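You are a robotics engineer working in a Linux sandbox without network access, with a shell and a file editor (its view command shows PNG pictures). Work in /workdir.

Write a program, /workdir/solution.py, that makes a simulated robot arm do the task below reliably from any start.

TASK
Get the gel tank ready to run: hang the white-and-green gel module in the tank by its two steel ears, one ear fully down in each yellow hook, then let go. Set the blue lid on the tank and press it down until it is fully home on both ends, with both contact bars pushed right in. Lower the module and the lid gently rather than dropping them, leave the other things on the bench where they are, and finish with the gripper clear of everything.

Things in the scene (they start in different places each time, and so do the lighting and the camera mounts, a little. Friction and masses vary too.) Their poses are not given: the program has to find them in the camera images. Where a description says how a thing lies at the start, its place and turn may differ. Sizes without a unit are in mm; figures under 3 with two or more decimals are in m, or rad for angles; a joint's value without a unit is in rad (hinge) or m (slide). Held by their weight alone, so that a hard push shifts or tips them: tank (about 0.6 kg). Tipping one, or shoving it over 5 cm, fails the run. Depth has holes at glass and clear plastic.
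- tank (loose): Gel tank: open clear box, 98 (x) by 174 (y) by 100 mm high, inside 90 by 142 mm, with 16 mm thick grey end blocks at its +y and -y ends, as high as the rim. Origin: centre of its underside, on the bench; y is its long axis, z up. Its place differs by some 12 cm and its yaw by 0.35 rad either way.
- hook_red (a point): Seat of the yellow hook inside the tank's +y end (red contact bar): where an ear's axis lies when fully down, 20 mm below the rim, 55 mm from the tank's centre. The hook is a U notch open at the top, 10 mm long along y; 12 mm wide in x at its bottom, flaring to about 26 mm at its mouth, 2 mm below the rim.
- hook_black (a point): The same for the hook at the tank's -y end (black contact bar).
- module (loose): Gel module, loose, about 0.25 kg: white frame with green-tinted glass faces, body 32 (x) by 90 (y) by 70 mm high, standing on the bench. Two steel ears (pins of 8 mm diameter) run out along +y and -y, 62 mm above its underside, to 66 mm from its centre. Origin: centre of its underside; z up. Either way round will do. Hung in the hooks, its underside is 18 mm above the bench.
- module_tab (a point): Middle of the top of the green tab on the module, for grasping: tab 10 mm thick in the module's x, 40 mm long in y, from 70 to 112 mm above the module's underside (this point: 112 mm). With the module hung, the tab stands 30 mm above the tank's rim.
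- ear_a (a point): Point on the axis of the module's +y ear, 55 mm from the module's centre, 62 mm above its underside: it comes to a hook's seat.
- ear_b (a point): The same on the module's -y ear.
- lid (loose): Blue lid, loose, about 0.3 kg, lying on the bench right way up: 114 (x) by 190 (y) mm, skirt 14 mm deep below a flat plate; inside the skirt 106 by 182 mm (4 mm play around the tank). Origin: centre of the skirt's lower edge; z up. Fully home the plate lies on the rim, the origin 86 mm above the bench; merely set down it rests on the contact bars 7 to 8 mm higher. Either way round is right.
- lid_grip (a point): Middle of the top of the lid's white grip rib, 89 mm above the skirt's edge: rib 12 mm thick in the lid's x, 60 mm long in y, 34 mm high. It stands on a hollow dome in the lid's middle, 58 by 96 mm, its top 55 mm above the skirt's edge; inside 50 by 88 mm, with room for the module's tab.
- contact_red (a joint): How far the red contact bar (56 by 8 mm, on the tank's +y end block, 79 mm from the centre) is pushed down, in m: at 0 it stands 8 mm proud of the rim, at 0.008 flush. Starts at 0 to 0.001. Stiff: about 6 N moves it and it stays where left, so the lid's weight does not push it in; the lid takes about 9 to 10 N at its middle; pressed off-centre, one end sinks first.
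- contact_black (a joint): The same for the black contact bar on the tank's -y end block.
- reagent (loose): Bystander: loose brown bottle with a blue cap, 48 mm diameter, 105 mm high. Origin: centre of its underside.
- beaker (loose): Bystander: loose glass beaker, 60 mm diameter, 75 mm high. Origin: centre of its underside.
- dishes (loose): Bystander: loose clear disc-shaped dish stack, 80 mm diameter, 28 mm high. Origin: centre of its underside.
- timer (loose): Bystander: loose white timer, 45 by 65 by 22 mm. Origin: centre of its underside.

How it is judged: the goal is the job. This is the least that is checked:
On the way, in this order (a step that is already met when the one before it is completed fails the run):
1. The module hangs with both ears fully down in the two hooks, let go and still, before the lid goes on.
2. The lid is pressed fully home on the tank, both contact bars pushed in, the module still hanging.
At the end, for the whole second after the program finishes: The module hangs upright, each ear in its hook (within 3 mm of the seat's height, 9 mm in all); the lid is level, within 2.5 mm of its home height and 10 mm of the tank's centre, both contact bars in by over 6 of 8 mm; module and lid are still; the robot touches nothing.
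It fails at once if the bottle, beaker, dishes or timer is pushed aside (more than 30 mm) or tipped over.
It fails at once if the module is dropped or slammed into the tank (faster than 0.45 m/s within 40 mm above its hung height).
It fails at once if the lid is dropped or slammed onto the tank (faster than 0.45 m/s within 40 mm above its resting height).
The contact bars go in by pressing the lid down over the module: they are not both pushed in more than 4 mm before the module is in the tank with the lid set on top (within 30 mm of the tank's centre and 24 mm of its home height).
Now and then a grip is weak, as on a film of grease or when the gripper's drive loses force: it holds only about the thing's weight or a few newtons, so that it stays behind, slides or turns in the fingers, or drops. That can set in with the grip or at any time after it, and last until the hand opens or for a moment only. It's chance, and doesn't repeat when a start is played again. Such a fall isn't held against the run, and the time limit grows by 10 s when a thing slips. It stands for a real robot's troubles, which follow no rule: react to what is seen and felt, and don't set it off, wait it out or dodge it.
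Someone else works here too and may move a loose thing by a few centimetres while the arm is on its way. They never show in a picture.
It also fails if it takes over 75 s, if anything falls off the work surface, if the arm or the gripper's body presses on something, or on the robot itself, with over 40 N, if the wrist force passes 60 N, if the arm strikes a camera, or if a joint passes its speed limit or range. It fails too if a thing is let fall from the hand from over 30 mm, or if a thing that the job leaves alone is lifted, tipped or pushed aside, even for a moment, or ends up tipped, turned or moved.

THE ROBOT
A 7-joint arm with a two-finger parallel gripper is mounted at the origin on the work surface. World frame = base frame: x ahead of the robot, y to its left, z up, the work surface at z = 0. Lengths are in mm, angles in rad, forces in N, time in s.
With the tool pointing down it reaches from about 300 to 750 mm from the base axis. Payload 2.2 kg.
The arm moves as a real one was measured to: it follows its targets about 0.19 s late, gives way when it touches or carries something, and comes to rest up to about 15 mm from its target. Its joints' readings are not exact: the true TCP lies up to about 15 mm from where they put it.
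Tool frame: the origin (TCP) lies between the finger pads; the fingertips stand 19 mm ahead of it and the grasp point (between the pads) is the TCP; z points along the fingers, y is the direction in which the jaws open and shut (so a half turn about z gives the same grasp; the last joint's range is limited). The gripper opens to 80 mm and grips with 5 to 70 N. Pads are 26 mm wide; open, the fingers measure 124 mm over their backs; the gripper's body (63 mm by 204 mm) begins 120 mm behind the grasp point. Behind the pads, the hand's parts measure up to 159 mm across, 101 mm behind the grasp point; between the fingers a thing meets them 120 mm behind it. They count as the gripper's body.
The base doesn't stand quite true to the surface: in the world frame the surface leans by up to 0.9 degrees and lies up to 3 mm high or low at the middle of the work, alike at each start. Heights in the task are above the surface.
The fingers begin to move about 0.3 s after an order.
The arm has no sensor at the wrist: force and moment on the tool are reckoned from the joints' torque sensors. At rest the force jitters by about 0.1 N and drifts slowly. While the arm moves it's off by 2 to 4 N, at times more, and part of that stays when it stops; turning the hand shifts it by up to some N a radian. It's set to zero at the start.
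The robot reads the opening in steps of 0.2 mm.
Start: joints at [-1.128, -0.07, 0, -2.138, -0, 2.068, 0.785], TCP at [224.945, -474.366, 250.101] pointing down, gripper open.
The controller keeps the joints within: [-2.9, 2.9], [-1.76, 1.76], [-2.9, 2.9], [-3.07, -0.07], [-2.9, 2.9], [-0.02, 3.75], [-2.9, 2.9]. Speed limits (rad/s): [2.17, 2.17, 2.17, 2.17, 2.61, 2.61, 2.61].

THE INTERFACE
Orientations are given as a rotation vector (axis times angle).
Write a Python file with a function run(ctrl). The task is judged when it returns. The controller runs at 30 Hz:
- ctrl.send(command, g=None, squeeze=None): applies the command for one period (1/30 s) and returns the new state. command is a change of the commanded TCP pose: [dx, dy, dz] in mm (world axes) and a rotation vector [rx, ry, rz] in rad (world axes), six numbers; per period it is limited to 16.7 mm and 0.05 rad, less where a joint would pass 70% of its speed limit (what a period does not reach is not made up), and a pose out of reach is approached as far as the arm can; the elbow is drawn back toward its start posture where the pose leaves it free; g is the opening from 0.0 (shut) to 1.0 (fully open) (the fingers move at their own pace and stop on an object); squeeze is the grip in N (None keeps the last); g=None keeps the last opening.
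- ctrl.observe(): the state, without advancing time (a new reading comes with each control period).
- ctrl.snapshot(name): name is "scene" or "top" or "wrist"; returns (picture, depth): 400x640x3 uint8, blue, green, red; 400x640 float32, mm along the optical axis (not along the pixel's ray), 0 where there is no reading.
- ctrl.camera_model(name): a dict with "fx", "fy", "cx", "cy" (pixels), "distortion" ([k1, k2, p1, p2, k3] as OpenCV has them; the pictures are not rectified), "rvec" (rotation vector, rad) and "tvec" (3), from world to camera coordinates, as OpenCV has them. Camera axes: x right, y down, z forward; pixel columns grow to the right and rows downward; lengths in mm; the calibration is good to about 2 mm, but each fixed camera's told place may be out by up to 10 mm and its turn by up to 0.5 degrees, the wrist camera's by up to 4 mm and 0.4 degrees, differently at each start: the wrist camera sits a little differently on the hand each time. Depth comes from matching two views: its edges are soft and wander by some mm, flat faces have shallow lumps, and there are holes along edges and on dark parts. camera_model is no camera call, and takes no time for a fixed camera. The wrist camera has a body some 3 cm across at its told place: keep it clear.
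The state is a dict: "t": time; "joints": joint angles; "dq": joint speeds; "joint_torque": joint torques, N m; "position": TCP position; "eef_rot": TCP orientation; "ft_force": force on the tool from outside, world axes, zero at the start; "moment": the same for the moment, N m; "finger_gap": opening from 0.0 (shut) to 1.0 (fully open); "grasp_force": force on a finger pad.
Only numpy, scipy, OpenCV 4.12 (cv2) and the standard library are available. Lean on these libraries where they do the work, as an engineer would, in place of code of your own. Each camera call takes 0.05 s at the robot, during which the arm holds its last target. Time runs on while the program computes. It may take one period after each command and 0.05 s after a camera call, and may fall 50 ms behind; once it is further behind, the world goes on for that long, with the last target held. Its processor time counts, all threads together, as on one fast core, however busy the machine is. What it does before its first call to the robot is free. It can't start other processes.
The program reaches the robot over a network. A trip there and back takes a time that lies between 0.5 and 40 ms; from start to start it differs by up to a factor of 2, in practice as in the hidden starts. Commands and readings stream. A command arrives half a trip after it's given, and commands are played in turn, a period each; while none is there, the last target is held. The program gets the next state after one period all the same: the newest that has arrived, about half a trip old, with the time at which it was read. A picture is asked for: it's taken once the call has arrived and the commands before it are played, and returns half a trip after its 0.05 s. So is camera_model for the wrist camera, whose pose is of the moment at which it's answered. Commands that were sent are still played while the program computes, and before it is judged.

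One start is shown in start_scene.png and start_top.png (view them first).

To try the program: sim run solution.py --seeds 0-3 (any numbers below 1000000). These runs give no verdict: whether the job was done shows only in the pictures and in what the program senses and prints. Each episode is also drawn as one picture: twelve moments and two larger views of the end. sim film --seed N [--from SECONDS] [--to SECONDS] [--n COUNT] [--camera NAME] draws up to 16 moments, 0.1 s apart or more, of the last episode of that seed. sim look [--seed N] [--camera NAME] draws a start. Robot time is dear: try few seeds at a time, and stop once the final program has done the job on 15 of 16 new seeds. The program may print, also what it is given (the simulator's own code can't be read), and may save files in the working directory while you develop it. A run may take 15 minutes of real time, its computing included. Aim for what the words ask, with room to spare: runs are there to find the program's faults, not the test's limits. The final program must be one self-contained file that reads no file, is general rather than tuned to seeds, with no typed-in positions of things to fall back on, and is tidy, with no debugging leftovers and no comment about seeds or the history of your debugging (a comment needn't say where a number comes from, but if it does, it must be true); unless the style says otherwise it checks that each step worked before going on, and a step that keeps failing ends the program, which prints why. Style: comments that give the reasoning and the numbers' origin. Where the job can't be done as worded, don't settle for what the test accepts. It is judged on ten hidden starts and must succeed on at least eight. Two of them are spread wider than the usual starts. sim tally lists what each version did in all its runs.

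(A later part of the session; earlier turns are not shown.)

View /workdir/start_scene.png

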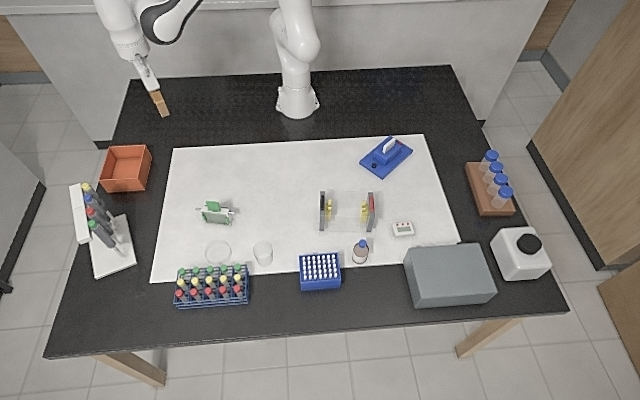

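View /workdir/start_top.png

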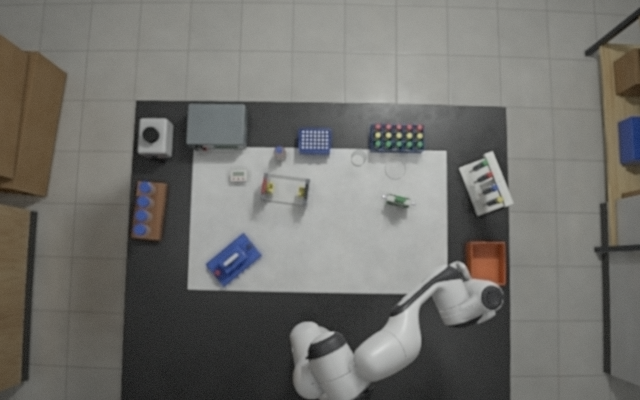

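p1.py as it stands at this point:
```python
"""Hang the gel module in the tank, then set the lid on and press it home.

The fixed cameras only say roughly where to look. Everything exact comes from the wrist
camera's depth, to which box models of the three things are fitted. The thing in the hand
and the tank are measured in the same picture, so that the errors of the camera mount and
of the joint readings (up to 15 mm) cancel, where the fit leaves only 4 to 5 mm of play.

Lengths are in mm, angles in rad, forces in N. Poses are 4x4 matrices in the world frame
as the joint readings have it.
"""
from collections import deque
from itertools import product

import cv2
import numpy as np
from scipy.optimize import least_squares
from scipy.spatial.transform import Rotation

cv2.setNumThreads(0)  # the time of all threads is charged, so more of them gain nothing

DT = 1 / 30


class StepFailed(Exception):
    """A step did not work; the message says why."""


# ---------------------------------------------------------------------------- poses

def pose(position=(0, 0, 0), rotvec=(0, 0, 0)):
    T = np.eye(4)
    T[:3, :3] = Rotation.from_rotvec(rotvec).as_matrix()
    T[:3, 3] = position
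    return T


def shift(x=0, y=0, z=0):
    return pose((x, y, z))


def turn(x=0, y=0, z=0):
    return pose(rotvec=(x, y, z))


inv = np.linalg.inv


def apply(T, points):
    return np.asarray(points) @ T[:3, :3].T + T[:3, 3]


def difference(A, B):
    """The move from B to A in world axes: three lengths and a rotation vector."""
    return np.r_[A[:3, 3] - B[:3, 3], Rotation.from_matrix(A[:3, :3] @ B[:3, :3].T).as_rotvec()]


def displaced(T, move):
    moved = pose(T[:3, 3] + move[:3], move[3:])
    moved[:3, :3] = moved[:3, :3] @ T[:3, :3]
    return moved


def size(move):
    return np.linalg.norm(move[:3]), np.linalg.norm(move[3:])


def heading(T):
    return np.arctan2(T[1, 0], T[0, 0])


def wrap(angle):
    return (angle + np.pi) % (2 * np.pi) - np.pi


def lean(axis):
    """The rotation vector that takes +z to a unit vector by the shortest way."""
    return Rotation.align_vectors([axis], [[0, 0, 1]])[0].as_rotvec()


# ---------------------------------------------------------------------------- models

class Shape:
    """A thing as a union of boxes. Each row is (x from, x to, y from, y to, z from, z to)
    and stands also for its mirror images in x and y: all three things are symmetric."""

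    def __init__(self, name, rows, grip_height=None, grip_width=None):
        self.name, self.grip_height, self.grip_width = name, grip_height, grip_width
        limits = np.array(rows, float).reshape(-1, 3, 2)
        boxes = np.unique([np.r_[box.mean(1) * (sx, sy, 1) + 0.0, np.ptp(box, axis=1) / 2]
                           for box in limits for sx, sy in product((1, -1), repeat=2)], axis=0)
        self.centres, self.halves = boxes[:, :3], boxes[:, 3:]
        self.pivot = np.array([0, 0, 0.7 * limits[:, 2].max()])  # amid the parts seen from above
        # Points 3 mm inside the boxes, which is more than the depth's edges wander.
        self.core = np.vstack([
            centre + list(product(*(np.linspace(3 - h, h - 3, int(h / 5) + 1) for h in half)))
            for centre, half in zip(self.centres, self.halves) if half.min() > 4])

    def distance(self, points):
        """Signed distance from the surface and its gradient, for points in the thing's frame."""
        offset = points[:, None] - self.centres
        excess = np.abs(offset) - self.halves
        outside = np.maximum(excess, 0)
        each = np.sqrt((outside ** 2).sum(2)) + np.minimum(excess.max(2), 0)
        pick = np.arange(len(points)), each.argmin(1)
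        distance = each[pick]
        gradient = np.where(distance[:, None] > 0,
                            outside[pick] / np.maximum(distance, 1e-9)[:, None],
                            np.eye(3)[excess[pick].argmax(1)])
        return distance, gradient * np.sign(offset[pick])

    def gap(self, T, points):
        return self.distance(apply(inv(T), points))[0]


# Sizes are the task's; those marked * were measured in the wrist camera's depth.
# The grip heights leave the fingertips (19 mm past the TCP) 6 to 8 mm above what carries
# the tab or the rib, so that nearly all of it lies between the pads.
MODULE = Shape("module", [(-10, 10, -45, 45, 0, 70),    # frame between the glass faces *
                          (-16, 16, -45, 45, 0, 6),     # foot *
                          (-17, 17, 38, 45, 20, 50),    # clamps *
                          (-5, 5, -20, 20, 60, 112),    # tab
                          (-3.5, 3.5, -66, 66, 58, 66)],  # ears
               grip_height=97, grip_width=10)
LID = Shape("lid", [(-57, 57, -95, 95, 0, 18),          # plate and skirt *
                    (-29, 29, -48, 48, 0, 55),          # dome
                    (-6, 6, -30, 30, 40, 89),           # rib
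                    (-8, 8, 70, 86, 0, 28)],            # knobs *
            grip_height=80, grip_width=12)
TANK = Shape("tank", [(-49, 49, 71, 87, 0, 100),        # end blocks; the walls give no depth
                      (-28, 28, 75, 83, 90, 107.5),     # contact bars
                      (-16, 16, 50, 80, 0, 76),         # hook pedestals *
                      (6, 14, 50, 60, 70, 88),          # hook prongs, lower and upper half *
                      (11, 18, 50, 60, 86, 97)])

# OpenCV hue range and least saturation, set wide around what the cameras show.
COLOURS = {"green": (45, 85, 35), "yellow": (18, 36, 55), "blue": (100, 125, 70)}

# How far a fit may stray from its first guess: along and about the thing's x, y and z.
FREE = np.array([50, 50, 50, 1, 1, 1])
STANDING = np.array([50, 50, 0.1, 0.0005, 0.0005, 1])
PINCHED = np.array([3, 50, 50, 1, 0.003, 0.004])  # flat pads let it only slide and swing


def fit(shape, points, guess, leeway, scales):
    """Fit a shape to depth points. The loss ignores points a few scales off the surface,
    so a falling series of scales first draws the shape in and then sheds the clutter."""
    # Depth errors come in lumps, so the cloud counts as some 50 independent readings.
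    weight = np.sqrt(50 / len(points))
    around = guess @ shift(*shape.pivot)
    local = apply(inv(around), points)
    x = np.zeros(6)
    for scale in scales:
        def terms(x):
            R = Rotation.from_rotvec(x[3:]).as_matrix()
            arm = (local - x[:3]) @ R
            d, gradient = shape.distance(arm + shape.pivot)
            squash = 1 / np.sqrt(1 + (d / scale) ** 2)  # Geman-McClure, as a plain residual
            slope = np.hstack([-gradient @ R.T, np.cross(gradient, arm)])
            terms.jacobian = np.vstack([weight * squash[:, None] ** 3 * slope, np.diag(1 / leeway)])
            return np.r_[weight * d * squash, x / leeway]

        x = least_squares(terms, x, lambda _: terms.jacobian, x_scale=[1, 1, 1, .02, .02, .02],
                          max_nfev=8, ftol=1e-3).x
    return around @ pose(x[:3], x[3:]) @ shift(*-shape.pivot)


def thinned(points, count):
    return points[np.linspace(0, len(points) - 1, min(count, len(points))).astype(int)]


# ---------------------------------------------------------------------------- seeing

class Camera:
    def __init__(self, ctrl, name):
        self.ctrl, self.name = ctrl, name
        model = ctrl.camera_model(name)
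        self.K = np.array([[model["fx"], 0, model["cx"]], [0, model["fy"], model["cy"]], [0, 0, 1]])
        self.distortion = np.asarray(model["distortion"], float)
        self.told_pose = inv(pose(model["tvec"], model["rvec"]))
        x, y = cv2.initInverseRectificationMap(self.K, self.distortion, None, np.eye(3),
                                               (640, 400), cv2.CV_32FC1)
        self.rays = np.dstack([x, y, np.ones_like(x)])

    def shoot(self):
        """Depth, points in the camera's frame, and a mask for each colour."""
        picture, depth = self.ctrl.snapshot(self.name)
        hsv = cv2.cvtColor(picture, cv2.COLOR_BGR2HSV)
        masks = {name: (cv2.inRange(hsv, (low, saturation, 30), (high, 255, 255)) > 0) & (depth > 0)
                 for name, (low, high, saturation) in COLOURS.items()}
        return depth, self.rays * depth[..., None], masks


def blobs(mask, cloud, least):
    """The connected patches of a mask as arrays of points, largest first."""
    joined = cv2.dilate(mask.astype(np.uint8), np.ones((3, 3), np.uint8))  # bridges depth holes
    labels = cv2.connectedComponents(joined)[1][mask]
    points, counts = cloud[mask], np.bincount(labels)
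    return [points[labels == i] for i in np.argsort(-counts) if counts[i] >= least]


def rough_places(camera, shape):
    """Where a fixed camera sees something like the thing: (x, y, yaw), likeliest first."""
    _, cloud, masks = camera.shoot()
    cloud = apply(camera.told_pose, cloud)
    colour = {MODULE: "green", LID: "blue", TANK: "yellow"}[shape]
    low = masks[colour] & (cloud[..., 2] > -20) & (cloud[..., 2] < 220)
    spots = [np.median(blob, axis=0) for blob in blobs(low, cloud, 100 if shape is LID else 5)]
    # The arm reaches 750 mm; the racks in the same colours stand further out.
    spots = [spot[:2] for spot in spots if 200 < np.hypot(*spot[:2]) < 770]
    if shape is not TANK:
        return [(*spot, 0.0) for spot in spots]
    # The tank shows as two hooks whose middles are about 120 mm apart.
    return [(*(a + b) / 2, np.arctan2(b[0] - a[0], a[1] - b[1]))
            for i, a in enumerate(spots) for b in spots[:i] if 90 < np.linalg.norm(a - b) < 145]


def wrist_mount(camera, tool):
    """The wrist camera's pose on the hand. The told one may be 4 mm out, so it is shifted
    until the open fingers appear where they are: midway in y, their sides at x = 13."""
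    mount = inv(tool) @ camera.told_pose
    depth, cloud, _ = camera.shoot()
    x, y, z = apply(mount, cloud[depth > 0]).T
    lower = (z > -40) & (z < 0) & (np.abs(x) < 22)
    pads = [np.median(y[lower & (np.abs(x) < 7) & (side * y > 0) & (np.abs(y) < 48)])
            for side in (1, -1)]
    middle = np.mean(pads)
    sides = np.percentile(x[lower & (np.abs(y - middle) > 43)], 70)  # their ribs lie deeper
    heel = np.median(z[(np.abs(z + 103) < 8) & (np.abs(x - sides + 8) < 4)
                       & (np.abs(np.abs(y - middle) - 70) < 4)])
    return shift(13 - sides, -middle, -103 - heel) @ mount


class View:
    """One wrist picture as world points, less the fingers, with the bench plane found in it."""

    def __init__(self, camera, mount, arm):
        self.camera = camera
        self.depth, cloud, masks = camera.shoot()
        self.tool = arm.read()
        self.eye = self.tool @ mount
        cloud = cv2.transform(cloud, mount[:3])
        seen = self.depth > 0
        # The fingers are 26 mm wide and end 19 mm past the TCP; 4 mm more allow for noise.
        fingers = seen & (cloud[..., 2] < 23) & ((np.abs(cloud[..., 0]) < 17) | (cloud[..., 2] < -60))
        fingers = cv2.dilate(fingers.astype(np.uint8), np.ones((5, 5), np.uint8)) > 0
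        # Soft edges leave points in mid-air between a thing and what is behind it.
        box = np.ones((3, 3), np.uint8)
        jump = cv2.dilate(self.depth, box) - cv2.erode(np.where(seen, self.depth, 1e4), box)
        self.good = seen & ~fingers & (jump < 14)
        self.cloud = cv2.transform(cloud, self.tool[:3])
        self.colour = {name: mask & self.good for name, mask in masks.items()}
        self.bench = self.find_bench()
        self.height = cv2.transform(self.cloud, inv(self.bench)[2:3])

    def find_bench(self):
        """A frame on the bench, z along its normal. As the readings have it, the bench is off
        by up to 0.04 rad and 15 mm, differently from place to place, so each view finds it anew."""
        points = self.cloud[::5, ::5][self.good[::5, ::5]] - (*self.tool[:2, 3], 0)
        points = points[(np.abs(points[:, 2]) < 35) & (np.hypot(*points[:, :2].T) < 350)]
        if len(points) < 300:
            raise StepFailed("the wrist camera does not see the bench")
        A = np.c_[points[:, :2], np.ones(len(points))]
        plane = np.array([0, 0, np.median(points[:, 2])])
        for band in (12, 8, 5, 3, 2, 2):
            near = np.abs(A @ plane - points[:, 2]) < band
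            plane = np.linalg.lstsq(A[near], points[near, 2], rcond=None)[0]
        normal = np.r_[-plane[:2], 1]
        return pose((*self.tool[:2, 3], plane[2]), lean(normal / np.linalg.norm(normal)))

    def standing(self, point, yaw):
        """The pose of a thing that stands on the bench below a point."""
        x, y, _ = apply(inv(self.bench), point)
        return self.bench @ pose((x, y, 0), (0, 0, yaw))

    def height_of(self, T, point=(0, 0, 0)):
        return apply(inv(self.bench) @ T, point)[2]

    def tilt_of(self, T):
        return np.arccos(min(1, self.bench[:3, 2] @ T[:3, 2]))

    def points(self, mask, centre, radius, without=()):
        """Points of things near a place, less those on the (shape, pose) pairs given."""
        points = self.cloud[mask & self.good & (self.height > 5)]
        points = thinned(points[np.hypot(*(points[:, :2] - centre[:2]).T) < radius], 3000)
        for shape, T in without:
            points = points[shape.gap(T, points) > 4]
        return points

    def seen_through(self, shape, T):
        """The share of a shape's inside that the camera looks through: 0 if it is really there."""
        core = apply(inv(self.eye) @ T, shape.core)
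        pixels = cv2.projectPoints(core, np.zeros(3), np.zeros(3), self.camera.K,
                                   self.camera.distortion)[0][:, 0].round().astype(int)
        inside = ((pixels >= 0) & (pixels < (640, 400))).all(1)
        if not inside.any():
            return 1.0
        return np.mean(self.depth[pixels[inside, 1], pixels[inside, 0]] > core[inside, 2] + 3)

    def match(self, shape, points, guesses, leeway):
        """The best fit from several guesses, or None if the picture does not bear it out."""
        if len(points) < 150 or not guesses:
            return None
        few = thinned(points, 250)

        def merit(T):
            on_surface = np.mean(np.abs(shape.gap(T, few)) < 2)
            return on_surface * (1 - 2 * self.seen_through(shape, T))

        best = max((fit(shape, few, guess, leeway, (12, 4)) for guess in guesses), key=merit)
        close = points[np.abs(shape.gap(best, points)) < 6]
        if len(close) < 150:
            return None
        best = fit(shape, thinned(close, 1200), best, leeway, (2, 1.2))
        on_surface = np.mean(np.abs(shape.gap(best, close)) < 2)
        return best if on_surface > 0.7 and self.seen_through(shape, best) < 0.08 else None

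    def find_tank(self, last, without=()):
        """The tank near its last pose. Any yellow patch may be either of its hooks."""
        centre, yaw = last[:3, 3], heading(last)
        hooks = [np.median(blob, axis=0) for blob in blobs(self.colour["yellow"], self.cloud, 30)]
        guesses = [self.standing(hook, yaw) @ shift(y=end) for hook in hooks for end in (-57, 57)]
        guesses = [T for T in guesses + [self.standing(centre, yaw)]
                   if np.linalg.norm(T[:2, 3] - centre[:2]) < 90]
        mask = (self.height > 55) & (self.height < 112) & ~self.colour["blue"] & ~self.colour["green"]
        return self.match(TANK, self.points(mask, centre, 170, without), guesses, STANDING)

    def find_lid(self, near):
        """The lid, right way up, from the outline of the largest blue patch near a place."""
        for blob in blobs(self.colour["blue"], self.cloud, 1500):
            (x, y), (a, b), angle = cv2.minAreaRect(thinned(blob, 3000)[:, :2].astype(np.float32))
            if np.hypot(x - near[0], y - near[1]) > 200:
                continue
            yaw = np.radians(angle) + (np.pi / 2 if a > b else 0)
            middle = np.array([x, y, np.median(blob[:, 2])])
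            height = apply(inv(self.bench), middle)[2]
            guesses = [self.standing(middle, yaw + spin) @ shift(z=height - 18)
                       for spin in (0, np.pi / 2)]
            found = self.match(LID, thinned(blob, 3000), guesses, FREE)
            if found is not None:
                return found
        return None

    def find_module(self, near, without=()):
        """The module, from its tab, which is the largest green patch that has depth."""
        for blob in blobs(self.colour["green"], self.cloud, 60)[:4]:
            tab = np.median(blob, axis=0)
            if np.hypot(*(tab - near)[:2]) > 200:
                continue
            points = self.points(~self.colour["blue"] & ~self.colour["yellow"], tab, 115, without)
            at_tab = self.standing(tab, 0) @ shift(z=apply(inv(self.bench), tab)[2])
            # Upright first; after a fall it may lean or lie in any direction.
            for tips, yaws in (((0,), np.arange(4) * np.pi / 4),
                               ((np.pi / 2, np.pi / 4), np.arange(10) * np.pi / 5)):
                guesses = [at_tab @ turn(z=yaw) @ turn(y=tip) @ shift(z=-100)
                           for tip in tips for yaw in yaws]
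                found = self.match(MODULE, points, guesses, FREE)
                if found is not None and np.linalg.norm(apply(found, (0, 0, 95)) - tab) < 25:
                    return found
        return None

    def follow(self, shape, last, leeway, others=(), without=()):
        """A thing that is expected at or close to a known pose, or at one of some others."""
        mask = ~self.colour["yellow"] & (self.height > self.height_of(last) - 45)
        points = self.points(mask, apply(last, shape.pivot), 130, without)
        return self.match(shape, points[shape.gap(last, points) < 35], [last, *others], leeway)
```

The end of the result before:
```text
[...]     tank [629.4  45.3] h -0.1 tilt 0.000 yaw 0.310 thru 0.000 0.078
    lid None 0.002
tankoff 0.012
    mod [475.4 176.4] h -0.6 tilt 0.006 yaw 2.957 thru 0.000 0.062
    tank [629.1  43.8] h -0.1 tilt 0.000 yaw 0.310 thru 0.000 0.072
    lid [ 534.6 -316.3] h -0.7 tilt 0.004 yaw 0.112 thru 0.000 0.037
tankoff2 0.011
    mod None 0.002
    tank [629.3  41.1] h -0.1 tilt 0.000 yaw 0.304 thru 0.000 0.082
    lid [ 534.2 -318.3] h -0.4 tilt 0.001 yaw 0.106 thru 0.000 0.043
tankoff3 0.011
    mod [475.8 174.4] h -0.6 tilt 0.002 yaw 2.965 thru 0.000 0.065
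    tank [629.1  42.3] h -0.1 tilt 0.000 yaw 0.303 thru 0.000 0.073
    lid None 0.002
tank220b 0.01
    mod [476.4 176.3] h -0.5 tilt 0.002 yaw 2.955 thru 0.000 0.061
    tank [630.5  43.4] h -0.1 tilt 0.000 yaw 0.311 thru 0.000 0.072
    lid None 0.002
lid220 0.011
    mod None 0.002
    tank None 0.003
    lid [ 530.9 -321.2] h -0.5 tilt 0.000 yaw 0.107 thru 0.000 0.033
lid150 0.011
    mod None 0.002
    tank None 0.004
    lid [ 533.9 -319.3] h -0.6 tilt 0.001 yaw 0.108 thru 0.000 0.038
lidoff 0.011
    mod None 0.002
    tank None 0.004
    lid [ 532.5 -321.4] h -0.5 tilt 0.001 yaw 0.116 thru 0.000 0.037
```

```bash
cd /workdir; python3 - <<'E'
s=open('p1.py').read()
s=s.replace('''    low = masks[colour] & (cloud[..., 2] > -20) & (cloud[..., 2] < 220)
''','''    low = masks[colour] & (cloud[..., 2] > -20) & (cloud[..., 2] < 200) & (cloud[..., 0] > 100)
''')
s=s.replace('''    return [(*(a + b) / 2, np.arctan2(b[0] - a[0], a[1] - b[1]))
''','''    return [(*(a + b) / 2, wrap(2 * np.arctan2(b[0] - a[0], a[1] - b[1])) / 2)
''')
s=s.replace('''        mask = (self.height > 55) & (self.height < 112) & ~self.colour["blue"] & ~self.colour["green"]
''','''        mask = (self.height < 112) & ~self.colour["blue"] & ~self.colour["green"]
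''')
open('p1.py','w').write(s)
E
cat > p2.py <<'E'


# ---------------------------------------------------------------------------- moving

# Links (a, d, alpha in quarter turns; modified Denavit-Hartenberg) of a Franka arm, which
# reproduce the TCP that this arm reports for its joints.
LINKS = [(0, 333, 0), (0, 0, -1), (0, 316, 1), (82.5, 0, 1), (-82.5, 384, -1), (0, 0, 1), (88, 0, 1)]
LINK_POSES = [turn(x=alpha * np.pi / 2) @ shift(a, 0, d) for a, d, alpha in LINKS]
# Friction stops each joint short of its target; these are about 70% of the shortfalls measured.
STICTION = np.array([0.003, 0.009, 0.002, 0.013, 0.012, 0.020, 0.011])
LAG = 7  # periods by which the readings trail the commands: 0.19 s and the network
POINT_DOWN = turn(x=np.pi)


def jacobian(joints, tcp):
    T, columns = np.eye(4), []
    for link, q in zip(LINK_POSES, joints):
        c, s = np.cos(q), np.sin(q)
        T = T @ link @ np.array([[c, -s, 0, 0], [s, c, 0, 0], [0, 0, 1, 0], [0, 0, 0, 1]])
        columns.append(np.r_[T[:3, 3], T[:3, 2]])
    origins, axes = np.hsplit(np.array(columns), 2)
    return np.hstack([np.cross(axes, tcp - origins), axes]).T


def to_polar(T):
    """A tool pose as bearing, radius, height, twist and lean. Straight lines in these numbers
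    swing round the base, and never cross the last joint's stop: it stands at about -twist."""
    x, y, z = T[:3, 3]
    bearing, tilt = np.arctan2(y, x), lean(-T[:3, 2])
    twist = wrap(heading(turn(*-tilt) @ T) - bearing - np.pi / 4)
    return np.r_[bearing, np.hypot(x, y), z, twist, tilt[:2]]


def from_polar(numbers):
    bearing, radius, z, twist, *tilt = numbers
    place = radius * np.cos(bearing), radius * np.sin(bearing), z
    return pose(place, (*tilt, 0)) @ turn(z=twist + bearing + np.pi / 4) @ POINT_DOWN


def handiest(thing, tool_in_thing):
    """Of a symmetric thing's two poses, the one that suits the last joint when the tool
    stands at tool_in_thing. The twist aimed at keeps the camera to the robot's left."""
    return min((thing, thing @ turn(z=np.pi)),
               key=lambda T: abs(to_polar(T @ tool_in_thing)[3] - np.pi / 4))


class Arm:
    """Makes the TCP as read follow a reference pose. Left alone, it stops up to 15 mm short."""

    def __init__(self, ctrl):
        self.ctrl = ctrl
        self.command = self.reference = self.read()
        self.recent = deque([self.reference] * LAG, maxlen=LAG)
        self.nudge, self.trim = np.zeros(7), np.zeros(7)
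        self.opening, self.squeeze = 1.0, None
        self.least_gap = 0  # while a thing is held: the gap in mm below which it is gone
        self.usual_force = self.force

    def read(self):
        self.state = self.ctrl.observe()
        return pose(self.state["position"], self.state["eef_rot"])

    @property
    def force(self):
        return np.asarray(self.state["ft_force"])

    @property
    def gap(self):
        return 80 * self.state["finger_gap"]

    def step(self, reference=None, leaning=False):
        """One control period. When leaning on something, the height is left to the contact."""
        if reference is not None:
            self.reference = reference
        tool = self.read()
        J = jacobian(self.state["joints"], tool[:3, 3])
        to_joints = np.linalg.pinv(J)
        ahead, behind = difference(self.reference, tool), difference(self.recent[0], tool)
        if leaning:
            ahead[2], behind[2] = np.clip(ahead[2], -0.5, 0.5), 0
        # The nudge takes up most of the friction in whichever way a joint still has to go.
        # Being less than the friction, it cannot carry the joint past its goal.
        wanted = STICTION * np.clip(to_joints @ ahead / 0.001, -1, 1)
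        self.nudge += np.clip(wanted - self.nudge, -STICTION / 3, STICTION / 3)
        # The trim integrates what is left, such as the sag under a load. In fast moves the
        # error is mostly lag, so there it fades instead.
        distance, angle = size(difference(self.reference, self.recent[0]))
        if distance < 20 and angle < 0.06:
            self.trim += 2.5 * DT * np.clip(to_joints @ behind, -0.008, 0.008)
            self.trim = np.clip(self.trim, -0.08, 0.08)
        else:
            self.trim *= 0.97
        self.recent.append(self.reference)

        move = difference(displaced(self.reference, J @ (self.nudge + self.trim)), self.command)
        distance, angle = size(move)
        move /= max(1, distance / 16, angle / 0.048)  # the controller would drop any excess
        self.command = displaced(self.command, move)
        self.state = self.ctrl.send(move, g=self.opening, squeeze=self.squeeze)

        if self.gap < self.least_gap:
            self.least_gap = 0
            raise StepFailed("it fell out of the fingers")
        # The force reading drifts by some N as the hand turns, so a knock is a quick change.
        self.usual_force = self.usual_force + 0.04 * (self.force - self.usual_force)
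        if not leaning and np.linalg.norm(self.force - self.usual_force) > 14:
            self.give_way()
            raise StepFailed("the hand bumped into something")

    def give_way(self):
        """Stop pushing: take the present pose as the reference."""
        self.reference = self.read()
        self.recent.extend([self.reference] * LAG)
        self.usual_force = self.force

    def path(self, target, speed):
        """Poses for each period of a move that starts and ends smoothly. The peak speed is
        1.5 times the mean, which keeps it below the controller's limits."""
        start, end = to_polar(self.reference), to_polar(target)
        span = end - start
        distance = np.linalg.norm([span[0] * max(start[1], end[1]), span[1], span[2]])
        angle = max(np.linalg.norm([span[0] + span[3], *span[4:]]), abs(span[3]), abs(span[0]))
        seconds = max(distance / speed, angle / 0.85, np.sqrt(distance / 250))
        shares = np.linspace(0, 1, int(seconds / DT) + 3)[1:]
        return (from_polar(start + span * u * u * (3 - 2 * u)) for u in shares)

    def move(self, target, speed=280):
        for reference in self.path(target, speed):
            self.step(reference)

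    def settle(self, tolerance=1.0, seconds=1.2):
        """Wait until the tool is at rest at its reference, or the time is up."""
        before = self.read()
        for _ in range(int(seconds / DT)):
            self.step()
            tool = self.read()
            distance, angle = size(difference(self.reference, tool))
            still = size(difference(tool, before))[0] < 0.3
            if still and distance < tolerance and angle < tolerance / 150:
                return
            before = tool

    def lower(self, target, speed, limit):
        """Move down, but stop if the upward force grows by limit. True if it did."""
        start = self.force[2]
        for reference in [*self.path(target, speed), *[target] * LAG]:
            self.step(reference)
            if self.force[2] - start > limit:
                self.give_way()
                return True
        return False

    def press(self, force):
        """Lean straight down until the force has grown by so much, then ease off again.
        The arm is a spring of about 1 N/mm, so the reference has to sink well below the TCP."""
        start, top, depth, held = self.force[2], self.reference, 0, 0
        while held < 10 and depth < 70:
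            missing = force - (self.force[2] - start)
            depth += np.clip(0.1 * missing, -0.9, 0.9)
            held += missing < 3
            self.step(shift(z=-depth) @ top, leaning=True)
        sunk = top[2, 3] - self.read()[2, 3]
        for depth in np.linspace(depth, sunk + 2, 12):
            self.step(shift(z=-depth) @ top, leaning=True)
        for _ in range(LAG):
            self.step(leaning=True)
        self.give_way()

    def wait(self, done, seconds, leaning=False):
        for _ in range(int(seconds / DT)):
            self.step(leaning=leaning)
            if done():
                return True
        return False

    def close(self, width):
        """Grip something of a known width."""
        self.opening, self.squeeze = 0.0, 50
        gaps = deque(maxlen=5)

        def gripping():
            gaps.append(self.gap)
            return len(gaps) == 5 and np.ptp(gaps) < 0.3 and self.state["grasp_force"] > 1

        self.wait(gripping, 2.0)
        if abs(self.gap - width) > 4:
            raise StepFailed(f"the fingers closed to {self.gap:.0f} mm, not {width} mm")
        self.least_gap = width / 2

    def open(self, gap):
        self.least_gap, self.opening = 0, gap / 80
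        self.wait(lambda: self.gap > gap - 6, 1.5, leaning=True)


# ---------------------------------------------------------------------------- the job

HUNG, HOME = 18, 86   # heights of the hung module's and the pressed lid's origins
TRAVEL = 210          # TCP height that clears all that stands in reach (130 mm) by 60 mm
JAWS = 56             # opening round the tab or rib: 22 mm to spare on either side
EARS = [(0, 55, 62), (0, -55, 62)]
LID_ENDS = [(0, 79, 0), (0, -79, 0)]  # under the plate where it meets the contact bars


def grip_pose(shape):
    """The tool in the thing's frame: jaws across the tab or rib, camera toward its +y end.
    Straight above the lid the camera would see nothing of the tank, so for the lid the hand
    leans 0.4 rad, which brings the camera 45 mm out past its end, in sight of the end block."""
    leaning = 0.4 if shape is LID else 0
    return shift(z=shape.grip_height) @ turn(x=-leaning) @ turn(z=np.pi / 2) @ POINT_DOWN


class Job:
    def __init__(self, ctrl):
        self.fixed = [Camera(ctrl, "scene"), Camera(ctrl, "top")]
        self.wrist = Camera(ctrl, "wrist")
        self.arm = Arm(ctrl)
        self.mount = wrist_mount(self.wrist, self.arm.read())
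        self.tank = None      # its pose when last seen
        self.last_seen = {}   # shape: where the module or the lid should be looked for first
        self.held = None      # shape in the hand
        self.in_hand = None   # and its pose in the tool frame

    def look(self):
        return View(self.wrist, self.mount, self.arm)

    def sightings(self, shape):
        """Rough poses of a thing from the fixed cameras, asked only as they are needed."""
        for camera in self.fixed:
            for x, y, yaw in rough_places(camera, shape)[:2]:
                yield pose((x, y, 0), (0, 0, yaw))

    def rise(self):
        """Straight up to travel height."""
        self.arm.move(shift(z=max(0, TRAVEL - self.arm.reference[2, 3])) @ self.arm.reference)

    def spot(self, view, shape, near):
        if shape is LID:
            return view.find_lid(near)
        tank = view.find_tank(self.tank)
        if tank is None:
            return view.find_module(near)
        self.tank = tank
        return view.find_module(near, [(TANK, tank)])

    def search(self, shape):
        """Find the module or the lid with the empty hand."""
        def places():
            if shape in self.last_seen:
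                yield self.last_seen.pop(shape)
            for rough in self.sightings(shape):
                yield rough[:3, 3]

        self.arm.opening = JAWS / 80
        for place in places():
            # Standing 50 mm short of the thing keeps the fingers out of the line of sight.
            over = from_polar([np.arctan2(place[1], place[0]), np.hypot(*place[:2]), TRAVEL, 0, 0, 0])
            over[:3, :3] = (turn(z=np.pi / 2) @ POINT_DOWN)[:3, :3]
            self.arm.move(over @ shift(x=-50))
            self.arm.settle(8)
            view = self.look()
            found = self.spot(view, shape, place)
            if found is not None:
                self.last_seen[shape] = found[:3, 3]
                return view, found
        raise StepFailed(f"the {shape.name} is nowhere to be seen")

    def pick(self, shape, thing):
        """Grip the thing by its tab or rib. It is measured again above it and once more with the
        fingers round it, as someone may have moved it."""
        arm, grip = self.arm, grip_pose(shape)
        for above, tolerance in ((55, 6), (0, 2.5)):
            for attempt in range(3):
                thing = handiest(thing, grip)
                target = thing @ shift(z=above) @ grip
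                if above:
                    arm.move(target)
                elif arm.lower(target, 90, 7):
                    raise StepFailed(f"the fingers landed on the {shape.name}")
                arm.settle(tolerance / 2)
                view = self.look()
                thing = self.spot(view, shape, thing[:3, 3]) if above else view.follow(shape, thing, FREE)
                if thing is None:
                    raise StepFailed(f"the {shape.name} is no longer where it was")
                self.last_seen[shape] = thing[:3, 3]
                if view.tilt_of(thing) < 0.04:  # the bench shows its level better than it does itself
                    thing = view.standing(thing[:3, 3], heading(thing)) @ shift(z=view.height_of(thing))
                thing = handiest(thing, grip)
                distance, angle = size(difference(thing @ shift(z=above) @ grip, view.tool))
                if distance < tolerance and angle < tolerance / 60:
                    break
                if not above and distance > 15:
                    raise StepFailed(f"the {shape.name} has moved")
            else:
                raise StepFailed(f"the hand does not line up with the {shape.name}")
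        arm.close(shape.grip_width)
        self.held, self.in_hand = shape, inv(view.tool) @ thing

    def check_hold(self, view, slide=4, swing=0.06):
        """Measure the held thing anew, and return its pose. It must not have slipped far."""
        shape = self.held
        expected = view.tool @ self.in_hand
        pinch = shift(z=shape.grip_height)
        others = [expected @ shift(z=-15)] + [expected @ pinch @ turn(x=a) @ inv(pinch) for a in (-.3, .3)]
        without = [(TANK, self.tank)]
        thing = view.follow(shape, expected, PINCHED, others, without)
        if thing is None:
            raise StepFailed(f"the {shape.name} is not seen in the hand")
        self.in_hand = inv(view.tool) @ thing
        self.last_seen[shape] = thing[:3, 3]
        distance, angle = size(difference(thing @ pinch, expected @ pinch))
        if distance > slide or angle > swing:
            raise StepFailed(f"the {shape.name} slipped by {distance:.0f} mm and {angle:.2f} rad")
        return thing

    def tool_for(self, thing):
        return thing @ inv(self.in_hand)

    def over_tank(self, height, back=0):
        """The tool pose that holds the thing square above the tank, or back from there."""
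        tank = handiest(self.tank, shift(z=height) @ inv(self.in_hand))
        return self.tool_for(tank @ shift(0, -back, height))

    def carry_to_tank(self, height, back):
        """Lift the held thing to a height, bring it over and find the tank past it."""
        arm = self.arm
        # A short lift first shows whether it came along, while it has not far to fall.
        arm.move(shift(z=18) @ arm.reference)
        arm.settle(4, 0.4)
        view = self.look()
        thing = self.check_hold(view)
        arm.move(shift(z=max(0, height - view.height_of(thing))) @ arm.reference)

        def guesses():
            yield self.tank, back
            for rough in self.sightings(TANK):
                yield rough, back + 60

        for self.tank, back in guesses():
            arm.move(self.over_tank(height, back), 240)
            arm.settle(5)
            view = self.look()
            thing = self.check_hold(view, 20, 0.4)
            tank = view.find_tank(self.tank, [(self.held, thing)])
            if tank is not None:
                self.tank = tank
                return
        raise StepFailed("the tank is nowhere to be seen")

    def measure(self):
        """A view, and the held thing's pose in the tank's frame as that one picture shows it."""
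        view = self.look()
        thing = self.check_hold(view, 20, 0.4)
        tank = view.find_tank(self.tank, [(self.held, thing)])
        if tank is None:
            raise StepFailed("the tank is no longer in sight")
        self.tank = tank
        relative = inv(tank) @ thing
        return turn(z=np.pi) @ relative if relative[0, 0] < 0 else relative

    def line_up(self, height, tolerance):
        """Go down to a height over the tank and correct until both ends are within tolerance."""
        ends = np.array([(0, 80, 0), (0, -80, 0)])
        for attempt in range(4):
            target = self.over_tank(height)
            if self.arm.lower(target, 80, 6):
                raise StepFailed(f"the {self.held.name} caught on something")
            self.arm.settle(tolerance / 2)
            error = apply(self.measure(), ends) - ends - (0, 0, height)
            if np.abs(error[:, :2]).max() < tolerance and np.abs(error[:, 2]).max() < 3:
                return
        raise StepFailed(f"the {self.held.name} does not line up with the tank")

    def let_go(self):
        self.arm.open(JAWS)
        self.held = None
        self.rise()

    def hangs(self, module):
        """Whether both ears are in their seats: 2 mm of the 3 mm allowed, as the fit is good to 1."""
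        ears = apply(inv(self.tank) @ module, EARS)
        return (np.abs(ears[:, 2] - 62 - HUNG).max() < 2 and np.abs(ears[:, 0]).max() < 5
                and abs(ears[:, 1].mean()) < 7 and self.tank[:3, 2] @ module[:3, 2] > np.cos(0.1))

    def hang_module(self):
        """One try. True if the module is found hanging, else it is (re)placed."""
        view, module = self.search(MODULE)
        if self.hangs(module):
            return True
        self.pick(MODULE, module)
        self.carry_to_tank(135, 0)
        self.arm.move(self.over_tank(135))
        self.line_up(112, 2.0)   # underside just above the bars; 5 mm of play between the hooks
        self.line_up(46, 2.5)    # ears just above the hooks' mouths
        self.arm.lower(self.over_tank(HUNG - 2), 35, 6)
        ears = apply(self.measure(), EARS)
        if (ears[:, 2] > 62 + HUNG + 3).any():
            raise StepFailed("the ears did not go down into the hooks")
        self.let_go()
        return False

    def is_home(self, view, lid):
        return all(abs(view.height_of(lid, end) - HOME) < 1.5 for end in LID_ENDS)

    def close_lid(self):
        view, lid = self.search(LID)
        if self.is_home(view, lid):
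            return True
        self.pick(LID, lid)
        self.carry_to_tank(150, 60)
        self.arm.move(self.over_tank(145))
        self.line_up(108, 1.8)
        self.arm.lower(self.over_tank(HOME + 6), 30, 6)
        if apply(self.measure(), LID_ENDS)[:, 2].max() > 98:
            raise StepFailed("the skirt stands on the rim")
        self.arm.press(22)
        self.let_go()
        return False

    def recover(self):
        self.arm.least_gap = 0
        if self.held is not None and self.arm.gap > 5:
            self.arm.lower(shift(z=-150) @ self.arm.reference, 60, 5)
        self.let_go()

    def run(self):
        self.tank = next(self.sightings(TANK), None)
        for step in (self.hang_module, self.close_lid):
            for attempt in range(5):
                try:
                    if step():
                        break
                except StepFailed as why:
                    print(f"{self.arm.state['t']:.1f} s: {why}")
                    self.recover()
            else:
                print("Stopping")
                return
        print("done")


def run(ctrl):
    Job(ctrl).run()
E
cat > devtail.py <<'E'


# ---- development wrapper
import pickle,time,os
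np.set_printoptions(suppress=True,precision=3,linewidth=160)
_run=run
class Rec:
    def __init__(s,c):s.c=c;s.log=[];s.shots=[];s.models={};s.ev=[]
    def observe(s):return s.c.observe()
    def camera_model(s,n):
        m=s.c.camera_model(n);s.models[n]=m;return m
    def snapshot(s,n):
        r=s.c.snapshot(n);s.shots.append((n,r,s.c.observe()));return r
    def send(s,cmd,g=None,squeeze=None):
        st=s.c.send(cmd,g=g,squeeze=squeeze);s.log.append((s.arm.reference,s.arm.command,g,st));return st
def _trace(cls,name,fmt=lambda s,a,r:''):
    f=getattr(cls,name)
    def w(s,*a,**k):
        r=f(s,*a,**k);print('  %.1f %s %s'%(REC.observe()['t'],name,fmt(s,a,r)));return r
    setattr(cls,name,w)
def _p(T):return None if T is None else '%s %s'%(T[:3,3].round(1),Rotation.from_matrix(T[:3,:3]).as_rotvec().round(3))
_trace(Job,'search',lambda s,a,r:'%s h%.1f tilt%.3f'%(_p(r[1]),r[0].height_of(r[1]),r[0].tilt_of(r[1])))
_trace(Job,'pick',lambda s,a,r:'gap %.1f F %.0f %s'%(s.arm.gap,s.arm.state['grasp_force'],_p(grip_pose(a[0])@s.in_hand)))
_trace(Job,'carry_to_tank',lambda s,a,r:'tank %s hand %s'%(_p(s.tank),_p(grip_pose(s.held)@s.in_hand)))
_trace(Job,'measure',lambda s,a,r:'%s hand %s'%(_p(r),_p(grip_pose(s.held)@s.in_hand)))
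_trace(Job,'hangs',lambda s,a,r:'%s %s'%(r,apply(inv(s.tank)@a[0],EARS).round(1).tolist()))
_trace(Job,'is_home',lambda s,a,r:'%s %s'%(r,[round(float(a[0].height_of(a[1],e)),1) for e in LID_ENDS]))
_trace(Arm,'press')
def run(ctrl):
    global REC
    REC=Rec(ctrl);i0=Arm.__init__
    def i1(s,c):i0(s,c);REC.arm=s
    Arm.__init__=i1
    if 'HOOK' in globals():HOOK()
    try:_run(REC)
    finally:
        tag='%d'%abs(REC.models['scene']['tvec'][0]*100);print('log',tag)
        pickle.dump((REC.log,REC.shots,REC.models),open('d/run_%s.pkl'%tag,'wb'))
E
cat > mk.sh <<'E'
cat p1.py p2.py > solution.py; cat solution.py devtail.py $1 > dev.py
E
sh mk.sh; sim run dev.py --seeds 1
```

```text
seed 1: stopped at 33.87 s: the program stopped with an error, or used up its computing time (33.87 s, 1.78 s of it while the program computed)
  peaks (forces smoothed over 0.04 s; joint_speed as a share of its limit): {'wrist_N': 13.88, 'joint_speed': 0.31}
  printed:
    Traceback (most recent call last):
      File "/workdir/dev.py", line 795, in run
        if step():
           ~~~~^^
      File "/workdir/dev.py", line 755, in hang_module
        self.carry_to_tank(135, 0)
        ~~~~~~~~~~~~~~~~~~^^^^^^^^
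      File "/workdir/dev.py", line 826, in w
        r=f(s,*a,**k);print('  %.1f %s %s'%(REC.observe()['t'],name,fmt(s,a,r)));return r
      File "/workdir/dev.py", line 695, in carry_to_tank
        thing = self.check_hold(view)
      File "/workdir/dev.py", line 677, in check_hold
        raise StepFailed(f"the {shape.name} slipped by {distance:.0f} mm and {angle:.2f} rad")
    program.StepFailed: the module slipped by 5 mm and 0.00 rad
    
    During handling of the above exception, another exception occurred:
    
    Traceback (most recent call last):
      File "/workdir/dev.py", line 842, in run
        try:_run(REC)
            ~~~~^^^^^
      File "/workdir/dev.py", line 807, in run
        Job(ctrl).run()
        ~~~~~~~~~~~~~^^
      File "/workdir/dev.py", line 799, in run
        self.recover()
        ~~~~~~~~~~~~^^
      File "/workdir/dev.py", line 787, in recover
        self.arm.lower(shift(z=-150) @ self.arm.reference, 60, 5)
        ~~~~~~~~~~~~~~^^^^^^^^^^^^^^^^^^^^^^^^^^^^^^^^^^^^^^^^^^^
      File "/workdir/dev.py", line 512, in lower
        self.step(reference)
        ~~~~~~~~~^^^^^^^^^^^
      File "/workdir/dev.py", line 473, in step
        raise StepFailed("the hand bumped into something")
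    program.StepFailed: the hand bumped into something
      4.2 search [480.3 174.2   4.1] [-0.019 -0.056 -0.181] h-0.7 tilt0.031
      4.2 hangs False [[-79.6, 221.8, 61.6], [-131.7, 124.9, 61.2]]
    13.3 s: the hand does not line up with the module
      15.4 search [477.3 174.9   3.9] [-0.013 -0.01  -0.169] h-0.7 tilt0.015
      15.4 hangs False [[-80.7, 220.9, 61.6], [-131.4, 123.3, 61.2]]
    23.5 s: the hand does not line up with the module
      26.2 search [484.6 178.6   7.6] [-0.014 -0.056 -0.19 ] h-0.6 tilt0.021
      26.2 hangs False [[-80.1, 221.3, 61.6], [-132.6, 124.7, 61.3]]
      32.2 pick gap 7.8 F 50 [-0.5  1.  -0.6] [ 0.001 -0.001  0.002]
    33.0 s: the module slipped by 5 mm and 0.00 rad
    log 9983
seed 1 drawn, picture: /workdir/pics/film_8_1.png
1 run
```

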